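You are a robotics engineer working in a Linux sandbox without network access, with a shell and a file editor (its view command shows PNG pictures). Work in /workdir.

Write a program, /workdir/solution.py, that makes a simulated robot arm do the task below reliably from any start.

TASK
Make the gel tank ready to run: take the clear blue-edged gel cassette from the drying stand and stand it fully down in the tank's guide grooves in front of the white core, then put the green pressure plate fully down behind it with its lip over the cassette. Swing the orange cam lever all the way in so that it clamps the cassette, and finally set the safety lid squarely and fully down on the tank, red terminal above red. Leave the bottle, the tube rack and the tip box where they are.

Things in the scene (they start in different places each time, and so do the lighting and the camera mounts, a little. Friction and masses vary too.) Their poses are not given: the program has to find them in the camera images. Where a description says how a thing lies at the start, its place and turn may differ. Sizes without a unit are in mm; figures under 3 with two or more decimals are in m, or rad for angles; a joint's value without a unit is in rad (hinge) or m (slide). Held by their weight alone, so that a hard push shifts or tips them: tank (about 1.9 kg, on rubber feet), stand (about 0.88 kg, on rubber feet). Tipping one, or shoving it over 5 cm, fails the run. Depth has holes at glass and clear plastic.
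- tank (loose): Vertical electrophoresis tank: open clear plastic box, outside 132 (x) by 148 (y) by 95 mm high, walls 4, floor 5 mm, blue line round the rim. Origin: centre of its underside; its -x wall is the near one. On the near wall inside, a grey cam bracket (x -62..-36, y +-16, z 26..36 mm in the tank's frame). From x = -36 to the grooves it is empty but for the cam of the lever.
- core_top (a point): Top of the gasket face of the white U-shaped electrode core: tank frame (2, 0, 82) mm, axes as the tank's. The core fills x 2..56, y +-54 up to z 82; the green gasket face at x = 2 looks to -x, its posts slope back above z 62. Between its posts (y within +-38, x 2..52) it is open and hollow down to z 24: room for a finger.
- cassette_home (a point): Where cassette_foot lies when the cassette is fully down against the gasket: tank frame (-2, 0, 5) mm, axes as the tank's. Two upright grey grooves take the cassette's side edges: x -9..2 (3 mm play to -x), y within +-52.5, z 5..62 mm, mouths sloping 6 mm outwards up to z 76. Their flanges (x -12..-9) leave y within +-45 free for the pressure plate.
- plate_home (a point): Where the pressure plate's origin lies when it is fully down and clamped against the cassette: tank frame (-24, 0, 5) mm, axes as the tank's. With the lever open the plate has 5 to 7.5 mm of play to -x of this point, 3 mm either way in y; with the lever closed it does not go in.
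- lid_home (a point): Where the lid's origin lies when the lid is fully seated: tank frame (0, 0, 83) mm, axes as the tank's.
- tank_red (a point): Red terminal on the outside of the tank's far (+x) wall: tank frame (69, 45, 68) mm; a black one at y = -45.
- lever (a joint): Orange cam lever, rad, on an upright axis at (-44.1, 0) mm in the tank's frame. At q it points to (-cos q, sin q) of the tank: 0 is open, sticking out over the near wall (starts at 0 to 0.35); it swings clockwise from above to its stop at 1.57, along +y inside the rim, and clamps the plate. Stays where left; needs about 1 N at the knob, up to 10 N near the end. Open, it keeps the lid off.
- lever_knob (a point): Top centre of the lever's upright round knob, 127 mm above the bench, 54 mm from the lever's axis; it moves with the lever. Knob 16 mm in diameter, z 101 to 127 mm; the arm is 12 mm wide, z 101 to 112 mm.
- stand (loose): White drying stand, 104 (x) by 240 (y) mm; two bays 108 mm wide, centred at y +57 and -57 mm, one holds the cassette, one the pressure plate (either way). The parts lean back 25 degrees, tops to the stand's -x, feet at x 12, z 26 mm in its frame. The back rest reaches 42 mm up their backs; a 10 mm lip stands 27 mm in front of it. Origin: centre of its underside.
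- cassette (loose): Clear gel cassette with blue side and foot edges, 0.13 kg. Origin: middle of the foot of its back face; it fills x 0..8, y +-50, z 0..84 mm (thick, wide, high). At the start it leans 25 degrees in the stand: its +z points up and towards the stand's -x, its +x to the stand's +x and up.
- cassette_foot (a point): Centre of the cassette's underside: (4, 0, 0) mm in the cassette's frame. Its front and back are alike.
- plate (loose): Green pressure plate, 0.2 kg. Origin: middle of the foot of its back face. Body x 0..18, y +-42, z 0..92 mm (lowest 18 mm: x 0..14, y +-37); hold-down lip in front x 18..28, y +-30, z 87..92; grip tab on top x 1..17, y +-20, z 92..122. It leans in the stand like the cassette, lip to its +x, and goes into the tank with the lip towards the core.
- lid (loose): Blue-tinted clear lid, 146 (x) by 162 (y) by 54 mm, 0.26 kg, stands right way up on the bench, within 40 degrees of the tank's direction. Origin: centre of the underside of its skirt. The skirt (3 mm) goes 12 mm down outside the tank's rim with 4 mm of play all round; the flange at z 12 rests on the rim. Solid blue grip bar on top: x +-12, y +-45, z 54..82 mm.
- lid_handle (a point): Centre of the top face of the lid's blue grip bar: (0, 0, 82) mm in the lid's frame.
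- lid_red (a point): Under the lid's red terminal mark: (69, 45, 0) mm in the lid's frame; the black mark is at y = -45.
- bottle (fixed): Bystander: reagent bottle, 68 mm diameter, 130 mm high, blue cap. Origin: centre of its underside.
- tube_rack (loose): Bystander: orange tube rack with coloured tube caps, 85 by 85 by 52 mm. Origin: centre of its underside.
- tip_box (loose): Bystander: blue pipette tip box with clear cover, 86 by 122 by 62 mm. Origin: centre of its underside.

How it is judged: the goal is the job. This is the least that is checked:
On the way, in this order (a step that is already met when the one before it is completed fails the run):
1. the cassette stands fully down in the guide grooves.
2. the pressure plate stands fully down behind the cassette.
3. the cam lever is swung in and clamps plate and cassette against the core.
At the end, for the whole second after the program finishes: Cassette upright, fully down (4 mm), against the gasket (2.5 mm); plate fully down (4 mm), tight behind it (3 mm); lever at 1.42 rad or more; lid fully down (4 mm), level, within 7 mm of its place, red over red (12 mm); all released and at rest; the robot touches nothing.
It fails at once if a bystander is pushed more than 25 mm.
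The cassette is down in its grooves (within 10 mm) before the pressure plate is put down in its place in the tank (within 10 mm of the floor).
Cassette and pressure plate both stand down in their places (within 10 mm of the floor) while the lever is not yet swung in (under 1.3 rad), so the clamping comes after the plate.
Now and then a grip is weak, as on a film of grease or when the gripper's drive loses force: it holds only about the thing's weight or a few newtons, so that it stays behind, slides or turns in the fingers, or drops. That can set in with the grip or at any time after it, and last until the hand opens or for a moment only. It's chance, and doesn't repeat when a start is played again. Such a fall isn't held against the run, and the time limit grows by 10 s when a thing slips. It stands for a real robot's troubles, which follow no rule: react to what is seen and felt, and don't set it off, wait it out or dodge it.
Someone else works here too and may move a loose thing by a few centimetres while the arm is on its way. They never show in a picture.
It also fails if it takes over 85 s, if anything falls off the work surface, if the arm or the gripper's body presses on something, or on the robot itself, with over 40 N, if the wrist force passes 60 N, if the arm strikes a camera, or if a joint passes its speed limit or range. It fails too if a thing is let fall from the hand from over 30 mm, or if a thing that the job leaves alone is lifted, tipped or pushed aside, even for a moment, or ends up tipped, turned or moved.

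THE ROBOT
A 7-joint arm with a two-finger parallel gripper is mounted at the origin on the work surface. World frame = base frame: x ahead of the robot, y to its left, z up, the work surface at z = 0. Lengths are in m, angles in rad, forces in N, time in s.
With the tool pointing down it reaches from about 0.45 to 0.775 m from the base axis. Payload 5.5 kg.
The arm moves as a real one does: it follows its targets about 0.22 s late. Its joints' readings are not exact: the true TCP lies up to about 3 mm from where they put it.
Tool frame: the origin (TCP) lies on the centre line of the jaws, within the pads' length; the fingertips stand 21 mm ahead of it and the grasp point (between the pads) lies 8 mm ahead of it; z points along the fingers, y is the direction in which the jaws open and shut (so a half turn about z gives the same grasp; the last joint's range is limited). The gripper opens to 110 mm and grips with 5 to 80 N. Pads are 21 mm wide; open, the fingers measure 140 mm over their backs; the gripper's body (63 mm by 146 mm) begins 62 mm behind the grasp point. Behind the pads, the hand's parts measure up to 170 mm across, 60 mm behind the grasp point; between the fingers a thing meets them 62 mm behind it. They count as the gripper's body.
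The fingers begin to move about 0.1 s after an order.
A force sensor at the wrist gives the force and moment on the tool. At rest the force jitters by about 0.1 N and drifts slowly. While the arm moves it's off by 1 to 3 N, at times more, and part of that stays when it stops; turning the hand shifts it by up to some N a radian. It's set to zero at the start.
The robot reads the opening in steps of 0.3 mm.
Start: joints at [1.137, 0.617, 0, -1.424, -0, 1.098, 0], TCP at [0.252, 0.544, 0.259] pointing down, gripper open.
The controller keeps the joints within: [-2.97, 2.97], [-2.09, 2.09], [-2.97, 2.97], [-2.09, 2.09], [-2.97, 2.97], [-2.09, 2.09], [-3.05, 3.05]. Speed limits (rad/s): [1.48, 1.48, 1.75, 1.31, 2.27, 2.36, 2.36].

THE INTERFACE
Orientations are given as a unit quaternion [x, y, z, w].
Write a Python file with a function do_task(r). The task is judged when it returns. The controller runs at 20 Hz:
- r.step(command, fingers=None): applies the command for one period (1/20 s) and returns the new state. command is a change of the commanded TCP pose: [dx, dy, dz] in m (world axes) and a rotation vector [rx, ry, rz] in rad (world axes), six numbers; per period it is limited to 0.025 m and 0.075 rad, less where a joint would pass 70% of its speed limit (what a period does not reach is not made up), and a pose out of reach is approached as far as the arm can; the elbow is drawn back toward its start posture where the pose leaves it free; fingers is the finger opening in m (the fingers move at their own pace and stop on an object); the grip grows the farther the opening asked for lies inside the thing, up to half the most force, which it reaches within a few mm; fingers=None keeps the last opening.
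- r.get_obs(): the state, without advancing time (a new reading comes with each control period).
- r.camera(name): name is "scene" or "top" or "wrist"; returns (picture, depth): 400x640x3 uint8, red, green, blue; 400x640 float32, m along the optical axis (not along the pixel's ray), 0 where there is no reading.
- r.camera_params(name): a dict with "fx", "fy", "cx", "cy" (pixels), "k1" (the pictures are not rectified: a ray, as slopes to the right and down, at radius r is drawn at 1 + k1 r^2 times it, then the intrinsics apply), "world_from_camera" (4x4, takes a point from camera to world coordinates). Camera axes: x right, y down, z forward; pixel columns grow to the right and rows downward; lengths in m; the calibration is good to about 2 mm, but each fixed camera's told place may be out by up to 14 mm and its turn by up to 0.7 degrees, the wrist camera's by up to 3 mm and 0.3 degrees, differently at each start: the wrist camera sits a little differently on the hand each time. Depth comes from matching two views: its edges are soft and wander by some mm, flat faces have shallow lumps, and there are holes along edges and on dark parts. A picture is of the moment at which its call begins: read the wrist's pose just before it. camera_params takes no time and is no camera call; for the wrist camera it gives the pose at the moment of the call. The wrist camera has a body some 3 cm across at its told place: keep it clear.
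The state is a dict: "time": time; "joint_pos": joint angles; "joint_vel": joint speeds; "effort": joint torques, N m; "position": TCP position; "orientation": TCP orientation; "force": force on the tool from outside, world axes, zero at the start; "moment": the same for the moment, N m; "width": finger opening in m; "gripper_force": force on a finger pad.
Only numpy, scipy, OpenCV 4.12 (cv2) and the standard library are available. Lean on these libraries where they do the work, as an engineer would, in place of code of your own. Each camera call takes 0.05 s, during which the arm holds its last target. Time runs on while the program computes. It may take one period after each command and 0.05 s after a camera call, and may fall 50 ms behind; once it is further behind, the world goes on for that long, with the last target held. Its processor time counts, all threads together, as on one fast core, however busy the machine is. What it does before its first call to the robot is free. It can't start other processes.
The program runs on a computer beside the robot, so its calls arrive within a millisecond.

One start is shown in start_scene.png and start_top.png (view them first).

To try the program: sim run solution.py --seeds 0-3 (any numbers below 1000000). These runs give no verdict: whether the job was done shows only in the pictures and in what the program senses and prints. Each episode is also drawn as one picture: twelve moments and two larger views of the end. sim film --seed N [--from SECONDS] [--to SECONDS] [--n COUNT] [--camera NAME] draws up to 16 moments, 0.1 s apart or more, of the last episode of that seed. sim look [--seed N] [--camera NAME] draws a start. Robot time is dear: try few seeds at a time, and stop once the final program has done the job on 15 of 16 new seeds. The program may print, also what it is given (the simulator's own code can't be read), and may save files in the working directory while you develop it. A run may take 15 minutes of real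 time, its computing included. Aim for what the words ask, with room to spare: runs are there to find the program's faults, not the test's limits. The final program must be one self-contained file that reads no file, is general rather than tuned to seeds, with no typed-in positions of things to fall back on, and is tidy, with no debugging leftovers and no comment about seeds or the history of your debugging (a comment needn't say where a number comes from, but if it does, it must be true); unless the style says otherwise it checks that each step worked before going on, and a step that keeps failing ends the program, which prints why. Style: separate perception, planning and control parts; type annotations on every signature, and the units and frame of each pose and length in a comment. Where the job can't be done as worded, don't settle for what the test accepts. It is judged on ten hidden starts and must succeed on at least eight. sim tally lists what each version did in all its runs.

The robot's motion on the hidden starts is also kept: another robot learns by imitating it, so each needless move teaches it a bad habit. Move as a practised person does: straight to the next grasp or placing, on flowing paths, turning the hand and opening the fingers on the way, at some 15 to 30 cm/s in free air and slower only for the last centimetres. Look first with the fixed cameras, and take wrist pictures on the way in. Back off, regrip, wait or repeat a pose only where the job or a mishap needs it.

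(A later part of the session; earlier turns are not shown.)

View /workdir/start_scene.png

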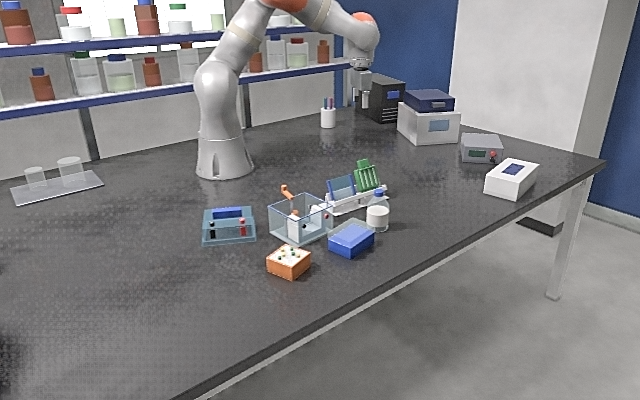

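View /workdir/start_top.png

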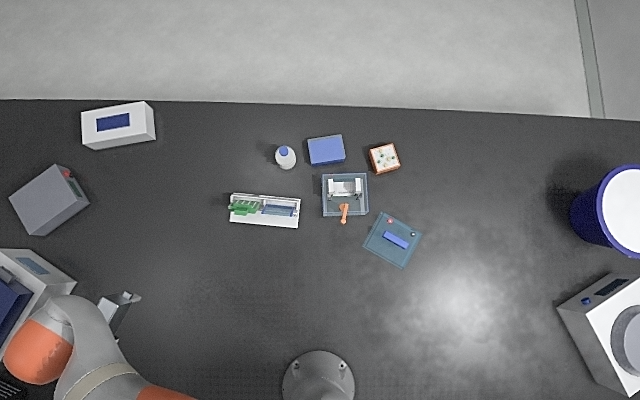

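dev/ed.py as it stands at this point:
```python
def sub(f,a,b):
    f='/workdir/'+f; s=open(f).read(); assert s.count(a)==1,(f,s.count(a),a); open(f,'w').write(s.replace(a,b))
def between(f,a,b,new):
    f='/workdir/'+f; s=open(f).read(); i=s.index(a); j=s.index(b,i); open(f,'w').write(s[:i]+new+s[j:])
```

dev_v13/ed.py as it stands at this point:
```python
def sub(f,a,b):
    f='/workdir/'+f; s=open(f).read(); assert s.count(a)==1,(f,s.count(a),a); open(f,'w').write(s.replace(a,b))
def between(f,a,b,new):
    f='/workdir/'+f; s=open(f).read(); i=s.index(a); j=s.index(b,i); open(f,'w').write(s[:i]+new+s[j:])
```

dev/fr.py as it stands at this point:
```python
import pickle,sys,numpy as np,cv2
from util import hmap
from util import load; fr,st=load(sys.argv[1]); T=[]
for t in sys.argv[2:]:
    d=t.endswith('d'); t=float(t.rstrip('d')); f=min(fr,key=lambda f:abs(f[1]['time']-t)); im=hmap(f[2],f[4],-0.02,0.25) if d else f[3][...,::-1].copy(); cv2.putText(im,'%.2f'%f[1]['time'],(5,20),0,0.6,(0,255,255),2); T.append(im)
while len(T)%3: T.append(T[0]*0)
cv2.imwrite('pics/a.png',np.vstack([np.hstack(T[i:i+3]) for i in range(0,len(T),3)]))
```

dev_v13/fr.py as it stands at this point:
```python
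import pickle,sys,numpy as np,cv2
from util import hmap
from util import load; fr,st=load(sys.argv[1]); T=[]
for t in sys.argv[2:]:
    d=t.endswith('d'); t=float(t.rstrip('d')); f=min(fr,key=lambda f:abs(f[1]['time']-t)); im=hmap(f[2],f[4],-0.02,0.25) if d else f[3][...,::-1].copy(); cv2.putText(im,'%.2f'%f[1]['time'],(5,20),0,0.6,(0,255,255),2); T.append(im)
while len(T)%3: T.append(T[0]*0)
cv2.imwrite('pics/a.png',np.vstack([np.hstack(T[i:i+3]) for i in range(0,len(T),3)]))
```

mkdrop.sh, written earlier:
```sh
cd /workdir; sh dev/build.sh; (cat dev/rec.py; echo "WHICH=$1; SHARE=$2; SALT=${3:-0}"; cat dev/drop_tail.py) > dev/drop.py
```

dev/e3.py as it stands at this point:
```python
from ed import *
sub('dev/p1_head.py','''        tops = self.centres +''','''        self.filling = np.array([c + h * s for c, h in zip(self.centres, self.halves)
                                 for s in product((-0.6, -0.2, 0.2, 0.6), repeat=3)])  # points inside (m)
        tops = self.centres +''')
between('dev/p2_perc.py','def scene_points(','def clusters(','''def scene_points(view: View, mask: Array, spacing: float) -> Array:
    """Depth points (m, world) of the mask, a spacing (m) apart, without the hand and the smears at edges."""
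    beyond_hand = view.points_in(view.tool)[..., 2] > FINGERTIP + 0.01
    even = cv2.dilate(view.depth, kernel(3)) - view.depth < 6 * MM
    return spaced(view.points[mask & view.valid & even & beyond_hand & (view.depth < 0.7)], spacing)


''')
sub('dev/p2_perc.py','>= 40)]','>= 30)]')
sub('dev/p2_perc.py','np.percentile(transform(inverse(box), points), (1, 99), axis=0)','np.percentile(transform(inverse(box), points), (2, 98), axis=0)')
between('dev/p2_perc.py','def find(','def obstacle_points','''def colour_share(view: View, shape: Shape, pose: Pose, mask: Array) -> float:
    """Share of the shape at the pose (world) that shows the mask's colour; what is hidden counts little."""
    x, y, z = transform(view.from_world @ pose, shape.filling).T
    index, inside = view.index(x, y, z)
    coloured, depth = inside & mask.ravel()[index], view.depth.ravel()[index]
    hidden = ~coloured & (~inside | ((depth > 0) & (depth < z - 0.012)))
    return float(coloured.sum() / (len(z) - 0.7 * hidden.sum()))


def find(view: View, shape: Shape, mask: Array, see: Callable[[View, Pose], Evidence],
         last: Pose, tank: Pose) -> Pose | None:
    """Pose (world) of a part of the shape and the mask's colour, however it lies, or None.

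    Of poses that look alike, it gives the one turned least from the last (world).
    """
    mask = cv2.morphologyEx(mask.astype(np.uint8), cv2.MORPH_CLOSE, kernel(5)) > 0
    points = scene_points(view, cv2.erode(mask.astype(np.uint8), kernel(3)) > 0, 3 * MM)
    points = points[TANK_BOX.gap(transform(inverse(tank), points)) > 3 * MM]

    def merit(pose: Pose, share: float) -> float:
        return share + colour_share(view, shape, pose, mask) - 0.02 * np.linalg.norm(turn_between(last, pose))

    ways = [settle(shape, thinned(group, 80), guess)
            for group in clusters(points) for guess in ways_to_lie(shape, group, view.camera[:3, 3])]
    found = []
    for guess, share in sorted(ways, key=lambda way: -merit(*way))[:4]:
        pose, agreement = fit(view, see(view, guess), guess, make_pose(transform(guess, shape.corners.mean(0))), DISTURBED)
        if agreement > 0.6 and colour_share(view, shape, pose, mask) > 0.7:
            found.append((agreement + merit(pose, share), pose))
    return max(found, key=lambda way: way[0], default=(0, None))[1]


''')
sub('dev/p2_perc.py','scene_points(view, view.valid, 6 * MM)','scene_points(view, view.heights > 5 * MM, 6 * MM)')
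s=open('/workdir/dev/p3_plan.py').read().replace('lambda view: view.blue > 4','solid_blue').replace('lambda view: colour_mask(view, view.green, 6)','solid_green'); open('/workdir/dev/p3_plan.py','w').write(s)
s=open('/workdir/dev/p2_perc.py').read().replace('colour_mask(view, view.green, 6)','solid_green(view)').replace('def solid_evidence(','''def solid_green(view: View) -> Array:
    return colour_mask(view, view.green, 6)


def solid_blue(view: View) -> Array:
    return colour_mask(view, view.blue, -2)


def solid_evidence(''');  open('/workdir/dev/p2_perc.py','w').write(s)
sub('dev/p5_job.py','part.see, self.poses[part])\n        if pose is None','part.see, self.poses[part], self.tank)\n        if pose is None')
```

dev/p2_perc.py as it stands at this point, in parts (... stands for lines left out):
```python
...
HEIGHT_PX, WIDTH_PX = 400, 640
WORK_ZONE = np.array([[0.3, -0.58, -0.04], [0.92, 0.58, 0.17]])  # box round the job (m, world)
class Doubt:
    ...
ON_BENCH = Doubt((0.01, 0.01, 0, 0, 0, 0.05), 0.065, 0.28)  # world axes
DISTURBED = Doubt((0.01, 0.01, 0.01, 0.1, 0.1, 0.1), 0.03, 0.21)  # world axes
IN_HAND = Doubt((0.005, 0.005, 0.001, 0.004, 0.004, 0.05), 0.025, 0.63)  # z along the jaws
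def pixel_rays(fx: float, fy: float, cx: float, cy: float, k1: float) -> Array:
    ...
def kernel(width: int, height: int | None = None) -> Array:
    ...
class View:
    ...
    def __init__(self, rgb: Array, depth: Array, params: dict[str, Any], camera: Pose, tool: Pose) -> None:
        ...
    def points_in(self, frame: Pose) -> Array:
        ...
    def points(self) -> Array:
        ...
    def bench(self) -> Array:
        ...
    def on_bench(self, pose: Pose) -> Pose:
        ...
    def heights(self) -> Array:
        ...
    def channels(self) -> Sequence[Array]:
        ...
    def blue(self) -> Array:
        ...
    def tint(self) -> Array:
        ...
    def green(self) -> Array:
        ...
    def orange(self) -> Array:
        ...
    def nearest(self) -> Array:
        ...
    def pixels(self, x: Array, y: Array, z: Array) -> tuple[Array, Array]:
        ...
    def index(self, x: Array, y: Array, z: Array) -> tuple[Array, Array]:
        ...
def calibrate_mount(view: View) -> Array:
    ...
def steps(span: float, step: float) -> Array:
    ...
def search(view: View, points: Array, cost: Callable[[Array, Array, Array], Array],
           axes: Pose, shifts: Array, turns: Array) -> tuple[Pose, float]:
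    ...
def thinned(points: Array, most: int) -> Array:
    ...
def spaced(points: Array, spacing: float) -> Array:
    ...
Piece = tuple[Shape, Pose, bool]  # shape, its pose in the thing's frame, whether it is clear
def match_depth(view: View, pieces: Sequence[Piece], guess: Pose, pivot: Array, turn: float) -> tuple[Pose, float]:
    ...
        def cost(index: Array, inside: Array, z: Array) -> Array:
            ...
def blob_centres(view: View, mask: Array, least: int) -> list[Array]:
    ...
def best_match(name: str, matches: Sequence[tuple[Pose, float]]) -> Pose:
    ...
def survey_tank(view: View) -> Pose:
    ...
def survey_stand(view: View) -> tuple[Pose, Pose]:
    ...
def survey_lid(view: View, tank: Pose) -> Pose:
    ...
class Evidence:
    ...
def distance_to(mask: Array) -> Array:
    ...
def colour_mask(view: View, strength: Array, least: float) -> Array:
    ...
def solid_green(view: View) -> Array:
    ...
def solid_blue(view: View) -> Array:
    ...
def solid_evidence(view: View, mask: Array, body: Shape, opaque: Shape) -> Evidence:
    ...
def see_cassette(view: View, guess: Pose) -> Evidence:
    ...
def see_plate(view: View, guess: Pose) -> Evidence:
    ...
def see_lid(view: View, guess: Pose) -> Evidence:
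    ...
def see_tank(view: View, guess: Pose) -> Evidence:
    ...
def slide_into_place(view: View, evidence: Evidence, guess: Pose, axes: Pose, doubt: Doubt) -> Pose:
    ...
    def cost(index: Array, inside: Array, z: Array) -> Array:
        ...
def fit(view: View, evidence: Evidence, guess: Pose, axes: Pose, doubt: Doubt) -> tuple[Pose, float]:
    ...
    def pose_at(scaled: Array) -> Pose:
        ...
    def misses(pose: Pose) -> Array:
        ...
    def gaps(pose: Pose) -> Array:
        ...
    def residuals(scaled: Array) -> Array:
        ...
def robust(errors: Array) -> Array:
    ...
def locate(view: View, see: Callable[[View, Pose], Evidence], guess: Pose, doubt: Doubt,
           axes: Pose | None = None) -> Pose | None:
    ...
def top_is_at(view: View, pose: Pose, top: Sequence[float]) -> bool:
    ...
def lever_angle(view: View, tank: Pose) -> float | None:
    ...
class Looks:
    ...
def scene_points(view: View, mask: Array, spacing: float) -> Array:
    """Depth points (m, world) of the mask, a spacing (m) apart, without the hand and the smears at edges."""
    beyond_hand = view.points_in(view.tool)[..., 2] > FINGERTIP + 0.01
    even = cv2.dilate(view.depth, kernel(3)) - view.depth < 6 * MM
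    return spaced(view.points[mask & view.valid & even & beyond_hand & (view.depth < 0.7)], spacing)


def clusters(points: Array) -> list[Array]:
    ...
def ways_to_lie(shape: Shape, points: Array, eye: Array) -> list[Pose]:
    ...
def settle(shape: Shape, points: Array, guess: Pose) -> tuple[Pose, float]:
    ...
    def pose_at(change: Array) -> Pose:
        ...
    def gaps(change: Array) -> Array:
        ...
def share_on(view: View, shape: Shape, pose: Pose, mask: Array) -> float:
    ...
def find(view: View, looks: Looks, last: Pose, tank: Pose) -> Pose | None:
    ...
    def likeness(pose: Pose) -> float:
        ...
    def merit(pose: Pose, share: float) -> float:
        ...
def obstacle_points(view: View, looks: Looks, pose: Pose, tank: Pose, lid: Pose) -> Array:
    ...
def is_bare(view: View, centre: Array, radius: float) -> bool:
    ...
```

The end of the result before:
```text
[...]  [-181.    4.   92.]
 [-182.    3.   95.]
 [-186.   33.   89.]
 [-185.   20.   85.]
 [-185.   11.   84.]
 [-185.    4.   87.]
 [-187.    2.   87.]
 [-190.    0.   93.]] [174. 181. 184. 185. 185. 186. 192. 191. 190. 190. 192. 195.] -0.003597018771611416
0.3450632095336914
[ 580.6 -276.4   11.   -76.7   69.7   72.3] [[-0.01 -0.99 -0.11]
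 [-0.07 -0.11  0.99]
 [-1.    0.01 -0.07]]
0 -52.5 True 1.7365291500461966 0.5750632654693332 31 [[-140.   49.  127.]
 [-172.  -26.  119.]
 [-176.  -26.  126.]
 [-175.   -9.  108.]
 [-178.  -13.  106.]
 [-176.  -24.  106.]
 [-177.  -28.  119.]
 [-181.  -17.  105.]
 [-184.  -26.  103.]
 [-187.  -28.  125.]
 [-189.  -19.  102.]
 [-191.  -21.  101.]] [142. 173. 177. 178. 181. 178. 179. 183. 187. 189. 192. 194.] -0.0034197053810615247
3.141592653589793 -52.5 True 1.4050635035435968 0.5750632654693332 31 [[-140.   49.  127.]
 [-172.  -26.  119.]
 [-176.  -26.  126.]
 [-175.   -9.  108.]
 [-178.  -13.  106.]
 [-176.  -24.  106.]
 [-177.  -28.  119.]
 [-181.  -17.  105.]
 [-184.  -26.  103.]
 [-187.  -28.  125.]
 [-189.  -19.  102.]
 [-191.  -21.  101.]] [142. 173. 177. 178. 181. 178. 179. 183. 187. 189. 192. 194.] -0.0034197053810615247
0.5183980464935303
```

```bash
cd /workdir/dev && cat > e6.py <<'E'
from ed import *
sub('dev/p2_perc.py','''    beyond_hand = view.points_in(view.tool)[..., 2] > FINGERTIP + 0.01
''','''    hand = view.valid & (view.points_in(view.tool)[..., 2] < FINGERTIP + 0.005)
    off_hand = cv2.dilate(hand.astype(np.uint8), kernel(21)) == 0
''')
sub('dev/p2_perc.py','& even & beyond_hand &','& even & off_hand &')
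E
python3 e6.py; sh mkdrop.sh "['cassette','plate']" "(0.25,0.75)" 1; cd ..;  python3 dev/fo.py 3 k978b k931d k7618 | grep -v None; sim run dev/drop.py --seeds 1,9,4,7
```

```text
k978b 10.25 cassette (array([ 578., -248.,    5.]), array([-0.1 ,  0.99, -0.07])) 0.16 2218 at hand False [-16.   0.  73.] [ 0.79  0.   -0.61] 0.1 [ 383.2 -394.5    0.     0.     0.    44.2] 0.29
k978b 11.25 cassette (array([ 579., -247.,    5.]), array([-0.11,  0.99, -0.06])) 0.19 2246 at hand False [-16.   0.  73.] [ 0.79  0.   -0.61] 0.1 [ 383.2 -394.5    0.     0.     0.    44.2] 0.23
k978b 18.07 cassette (array([ 577., -248.,    5.]), array([-0.11,  0.99, -0.07])) 0.35 2284 at hand False [-16.   0.  73.] [ 0.79  0.   -0.61] 0.1 [ 383.2 -394.5    0.     0.     0.    44.2] 0.24
k978b 21.43 cassette (array([ 578., -248.,    5.]), array([-0.11,  0.99, -0.07])) 0.45 2375 at hand False [-16.   0.  73.] [ 0.79  0.   -0.61] 0.1 [ 383.2 -394.5    0.     0.     0.    44.2] 0.23
k978b 22.62 cassette (array([ 579., -248.,    8.]), array([-0.13,  0.99, -0.04])) 0.19 2255 at hand False [24.  0. 73.] [-0.79  0.   -0.61] 0.1 [ 383.2 -394.5    0.    -0.    -0.  -135.8] 0.24
k978b 27.42 cassette (array([ 579., -247.,    5.]), array([-0.11,  0.99, -0.06])) 0.17 2243 at hand False [-16.   0.  73.] [ 0.79  0.   -0.61] 0.1 [ 383.2 -394.5    0.     0.     0.    44.2] 0.23
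k978b 31.02 cassette (array([ 577., -253.,   -6.]), array([-0.05,  1.  , -0.08])) 0.32 2391 at hand False [24.  0. 73.] [-0.79  0.   -0.61] 0.1 [ 383.2 -394.5    0.    -0.    -0.  -135.8] 0.25
k978b 32.20 cassette (array([ 579., -247.,    5.]), array([-0.11,  0.99, -0.07])) 0.18 2281 at hand False [-16.   0.  73.] [ 0.79  0.   -0.61] 0.1 [ 383.2 -394.5    0.     0.     0.    44.2] 0.23
k931d 10.53 cassette (array([525.,  54.,  59.]), array([ 0.24,  0.97, -0.02])) 0.51 4650 at hand False there is no room to grip it where it lies
k931d 13.87 cassette (array([525.,  55.,  53.]), array([ 0.24,  0.97, -0.02])) 0.65 4468 at hand False there is no room to grip it where it lies
k931d 15.97 cassette (array([524.,  55.,  52.]), array([ 0.23,  0.97, -0.  ])) 0.34 4956 at hand False there is no room to grip it where it lies
k931d 17.02 cassette (array([523.,  55.,  52.]), array([ 0.23,  0.97, -0.01])) 0.56 4604 at hand False there is no room to grip it where it lies
k931d 19.27 cassette (array([530.,  79.,  52.]), array([-0.24, -0.97,  0.01])) 0.43 4692 at hand False [ 4. 46. 80.] [-0.   -0.71 -0.71] 0.008 [341.9 430.8   0.    0.    0.   51.6] 0.24
k931d 20.45 cassette (array([525.,  55.,  59.]), array([ 0.25,  0.97, -0.02])) 0.57 4503 at hand False there is no room to grip it where it lies
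k7618 8.17 cassette (array([564.,  98.,   2.]), array([ 1.  , -0.06, -0.  ])) 0.45 4136 at hand False [-14.   0.  68.] [ 1.  0. -0.] 0.1 [525.4 162.5   8.2 -81.7  60.3  81.7] 0.2
k7618 9.28 cassette (array([564.,  98.,   2.]), array([ 1.  , -0.06, -0.  ])) 0.37 3814 at hand False [-14.   0.  68.] [ 1.  0. -0.] 0.1 [525.4 162.5   8.2 -81.7  60.3  81.7] 0.23
seed 1: ran (38.13 s, 2.62 s of it while the program computed)
  peaks (forces smoothed over 0.04 s; joint_speed as a share of its limit): {'wrist_N': 7.17, 'joint_speed': 0.61}
  printed:
    tag 978b
    DROP 7.65 0.328
      7.9 s: cassette: it has left the fingers
     11.8 s: the cassette has to be stood up
     28.3 s: cassette: it is nowhere to be seen
     31.3 s: cassette: it is nowhere to be seen
     34.3 s: cassette: it is nowhere to be seen
     36.8 s: cassette: it is nowhere to be seen
    Stopped: the cassette is not in place after 5 attempts
seed 9: stopped at 85.00 s: out of time (85.0 s, 2.23 s of it while the program computed)
  peaks (forces smoothed over 0.04 s; joint_speed as a share of its limit): {'wrist_N': 14.7, 'joint_speed': 0.56}
  printed:
    tag 7618
    DROP 5.25 0.129
      5.5 s: cassette: it has left the fingers
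     10.0 s: the cassette has to be stood up
     24.1 s: the cassette has to be stood up
     36.5 s: the cassette has to be stood up
     46.7 s: cassette: it will not stand up
     49.8 s: the cassette has to be stood up
     62.3 s: the cassette has to be stood up
     74.8 s: the cassette has to be stood up
seed 4: ran (19.27 s, 2.88 s of it while the program computed)
  peaks (forces smoothed over 0.04 s; joint_speed as a share of its limit): {'wrist_N': 6.73, 'joint_speed': 0.62}
  printed:
    tag ad99
    DROP 6.475 0.115
      6.7 s: cassette: it has left the fingers
     11.1 s: cassette: it is nowhere to be seen
     13.5 s: cassette: it is nowhere to be seen
     15.7 s: cassette: it is nowhere to be seen
     17.9 s: cassette: it is nowhere to be seen
    Stopped: the cassette is not in place after 5 attempts
seed 7: ran (71.6 s, 1.15 s of it while the program computed)
  peaks (forces smoothed over 0.04 s; joint_speed as a share of its limit): {'wrist_N': 8.55, 'joint_speed': 0.6}
  printed:
    tag dfbb
    DROP 7.475 0.151
      7.7 s: cassette: it has left the fingers
     11.7 s: the cassette has to be stood up
     36.0 s: the cassette is in place
    DROP 41.7667 0.177
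     42.0 s: plate: it has left the fingers
     45.0 s: the plate has to be stood up
     70.2 s: the plate is in place
    Stopped: test over
seed 1 drawn, picture: /workdir/pics/film_47_1.png
seed 4 drawn, picture: /workdir/pics/film_47_4.png
seed 7 drawn, picture: /workdir/pics/film_47_7.png
seed 9 drawn, picture: /workdir/pics/film_47_9.png
4 run
```

```bash
cd /workdir; for t in 978b 7618 ad99 dfbb; do grep -E "look_down|DROP|pinch|let_go|s: " data/log_$t.txt | cut -c1-220 | head -18; echo; done; python3 dev/fr.py 978b 11.5 16 20 22.3 23.4 26; cp pics/a.png pics/b.png;  python3 dev/fr.py 7618 9.8 14.3 18 20.3 21.2 23.8; cp pics/a.png pics/c.png; python3 dev/fr.py ad99 7.6 9.8 9.8d 10.8 10.8d 13
```

View /workdir/pics/b.png

View /workdir/pics/c.png

View /workdir/pics/a.png

```text
DROP 7.65 0.328
  7.9 s: cassette: it has left the fingers
# 10.85 look_down  [559.1 -86.5   4.2 -27.2  87.   27. ] [0.97, 1.0, 1.0, 1.0, 1.0]
# 11.83 look_down  [559.6 -87.3   5.  -26.9  87.5  27.4] [1.0, 1.0, 1.0, 0.56, 0.56]
 11.8 s: the cassette has to be stood up
# 17.03 pinch None [  34.    -0.1   38.7   -0.1 -120.     0.1] [ 383.2 -394.5    0.     0.     0.    44.2] [ 0.09  1.24 -0.13 -1.02 -0.17  1.34 -0.51] [1.0]
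# 25.13 let_go None [-290.8 -465.6   -2.8   -0.     0.1   31.3] [ 383.1 -394.1   -1.8   -0.     0.1   44.2] []
# 26.93 look_down None [ 383.1 -394.1   -1.8   -0.     0.1   44.2] [0.0, 0.0, 0.0, 0.0, 0.0, 0.0]
# 28.09 look_down None [ 383.1 -394.1   -1.8   -0.     0.1   44.2] [1.0, 0.0, 0.0, 0.0, 0.0]
 28.3 s: cassette: it is nowhere to be seen
# 29.89 look_down None [ 383.1 -394.1   -1.8   -0.     0.1   44.2] [1.0, 0.02, 0.02, 0.11, 0.11]
# 30.95 look_down None [ 383.1 -394.1   -1.8   -0.     0.1   44.2] [0.97, 0.7, 0.0, 0.7, 0.0]
 31.3 s: cassette: it is nowhere to be seen
# 32.77 look_down None [ 383.1 -394.1   -1.8   -0.     0.1   44.2] [1.0, 0.79, 0.79, 0.0, 0.0]
# 33.98 look_down None [ 383.1 -394.1   -1.8   -0.     0.1   44.2] [0.0, 0.0, 0.74, 0.7, 0.74, 0.0]
 34.3 s: cassette: it is nowhere to be seen
# 35.61 look_down None [ 383.1 -394.1   -1.8   -0.     0.1   44.2] [0.0, 0.0, 0.69, 0.69, 0.67, 0.67]
# 36.47 look_down None [ 383.1 -394.1   -1.8   -0.     0.1   44.2] [1.0, 0.12, 0.15, 0.15, 0.03]

DROP 5.25 0.129
  5.5 s: cassette: it has left the fingers
# 8.50 look_down  [514.6 199.    8.2  14.5  88.8  -8.5] [1.0, 1.0, 1.0, 1.0, 1.0]
# 9.99 look_down  [515.1 199.    9.2  14.6  88.3  -8. ] [0.0, 0.0, 1.0, 1.0, 1.0, 1.0]
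 10.0 s: the cassette has to be stood up
# 15.80 pinch None [-30.1  41.8  13.9  69.2 -69.1  69.3] [453.9 310.6   8.2  43.4  82.2 -43.4] [ 0.2   0.92  0.08 -1.62 -0.01  0.56 -1.08] [1.0]
# 21.85 let_go None [-32.2 410.6   4.2  49.4  79.8 -49.4] [454.1 310.2   7.4  43.3  82.2 -43.3] []
# 23.05 look_down  [454.6 308.9   7.   44.2  79.9 -41.9] [1.0, 1.0, 1.0, 1.0, 1.0]
# 24.15 look_down  [454.8 308.6   8.3  45.1  79.9 -41.4] [0.0, 0.0, 1.0, 1.0, 1.0, 1.0]
 24.1 s: the cassette has to be stood up
# 29.05 pinch None [ -0.1  42.2  14.2  69.4 -69.2  69.4] [453.9 310.6   8.2  43.4  82.2 -43.4] [ 0.51  0.89  0.02 -1.7  -0.03  0.5  -0.06] [1.0]
# 34.25 let_go None [-32.9 410.5   3.2  49.5  79.8 -49.5] [453.8 310.3   8.   43.3  82.2 -43.3] []
# 35.45 look_down  [454.  308.1   7.8  45.3  80.1 -41.3] [1.0, 1.0, 1.0, 1.0, 1.0]
# 36.49 look_down  [454.4 308.4   8.1  45.   79.8 -41.1] [0.0, 0.0, 1.0, 1.0, 1.0, 1.0]
 36.5 s: the cassette has to be stood up
# 41.47 pinch None [ -0.3  42.1  14.3  69.4 -69.2  69.4] [453.9 310.6   8.2  43.4  82.2 -43.4] [ 0.51  0.89  0.02 -1.71 -0.03  0.49 -0.06] [1.0]
# 46.67 let_go None [-32.9 410.6   3.2  49.5  79.8 -49.5] [453.7 310.2   8.   43.3  82.2 -43.3] []
 46.7 s: cassette: it will not stand up

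DROP 6.475 0.115
  6.7 s: cassette: it has left the fingers
# 9.48 look_down None [ 553.9 -188.7   24.2   -0.3  -25.    -1.5] [0.99, 0.0, 0.0, 0.99, 0.99]
# 10.77 look_down None [ 553.9 -188.7   24.2   -0.3  -25.    -1.5] [0.98, 0.37, 0.37, 0.98, 0.98]
 11.1 s: cassette: it is nowhere to be seen
# 12.38 look_down None [ 553.9 -188.7   24.2   -0.3  -25.    -1.5] [0.98, 0.47, 0.47, 0.39, 0.39]
# 13.01 look_down None [ 553.9 -188.7   24.2   -0.3  -25.    -1.5] [0.99, 0.37, 0.23, 0.37, 0.69]
 13.5 s: cassette: it is nowhere to be seen
# 14.72 look_down None [ 553.9 -188.7   24.2   -0.3  -25.    -1.5] [0.99, 0.85, 0.85, 0.97, 0.97]
# 15.42 look_down None [ 553.9 -188.7   24.2   -0.3  -25.    -1.5] [0.99, 0.93, 0.93, 1.0, 1.0]
 15.7 s: cassette: it is nowhere to be seen
# 16.99 look_down None [ 553.9 -188.7   24.2   -0.3  -25.    -1.5] [1.0, 0.96, 0.96, 0.37, 0.37]
# 17.53 look_down None [ 553.9 -188.7   24.2   -0.3  -25.    -1.5] [0.99, 0.85, 0.85, 0.87, 0.87]
 17.9 s: cassette: it is nowhere to be seen

DROP 7.475 0.151
  7.7 s: cassette: it has left the fingers
# 10.57 look_down  [539.  -10.3  -0.6  75.6 -65.1  75.8] [1.0, 1.0, 1.0, 1.0, 1.0]
# 11.71 look_down  [539.3  -9.6  -1.4  74.9 -64.9  75.3] [0.98, 1.0, 1.0, 1.0, 1.0]
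 11.7 s: the cassette has to be stood up
# 17.77 pinch None [ 35.5   0.4  68.5 166.2  -0.1 -68.8] [ 383.2 -394.5    0.    -0.    -0.  -135.8] [-0.55  1.19  0.21 -1.29  0.48  1.19  0.69] [1.0]
# 25.67 let_go None [-120.6 -526.2   -5.2    0.    -0.1 -128.2] [ 383.2 -394.5   -2.4    0.    -0.1 -135.9] []
# 35.97 let_go None [-0.3  0.1  0.9  0.1  0.   0.1] [575.4 111.7   3.8   0.1   0.   -7.3] []
 36.0 s: the cassette is in place
DROP 41.7667 0.177
 42.0 s: plate: it has left the fingers
# 43.77 look_down  [452.5 -83.8  -0.   94.7 -48.2  94.6] [1.0, 1.0, 0.97, 0.48, 0.44]
# 45.03 look_down  [451.4 -83.3  -1.1  94.9 -48.3  94.5] [1.0, 1.0, 1.0, 0.29, 0.38]
 45.0 s: the plate has to be stood up
# 50.55 pinch None [ 14.3   0.3  47.2 166.2  -0.  -69.1] [ 383.2 -394.5    0.    -0.    -0.  -135.8] [-0.5   1.19  0.12 -1.27  0.26  1.39  0.39] [1.0]
# 58.65 let_go None [-101.6 -526.6   -5.5   -0.    -0.1 -128.4] [ 383.1 -394.6   -3.2   -0.    -0.1 -136. ] []
# 70.20 let_go None [-0.1 -0.2 -0.3 -0.1  0.  -0. ] [555.2 115.    2.8  -0.1   0.   -7.6] []
 70.2 s: the plate is in place
```

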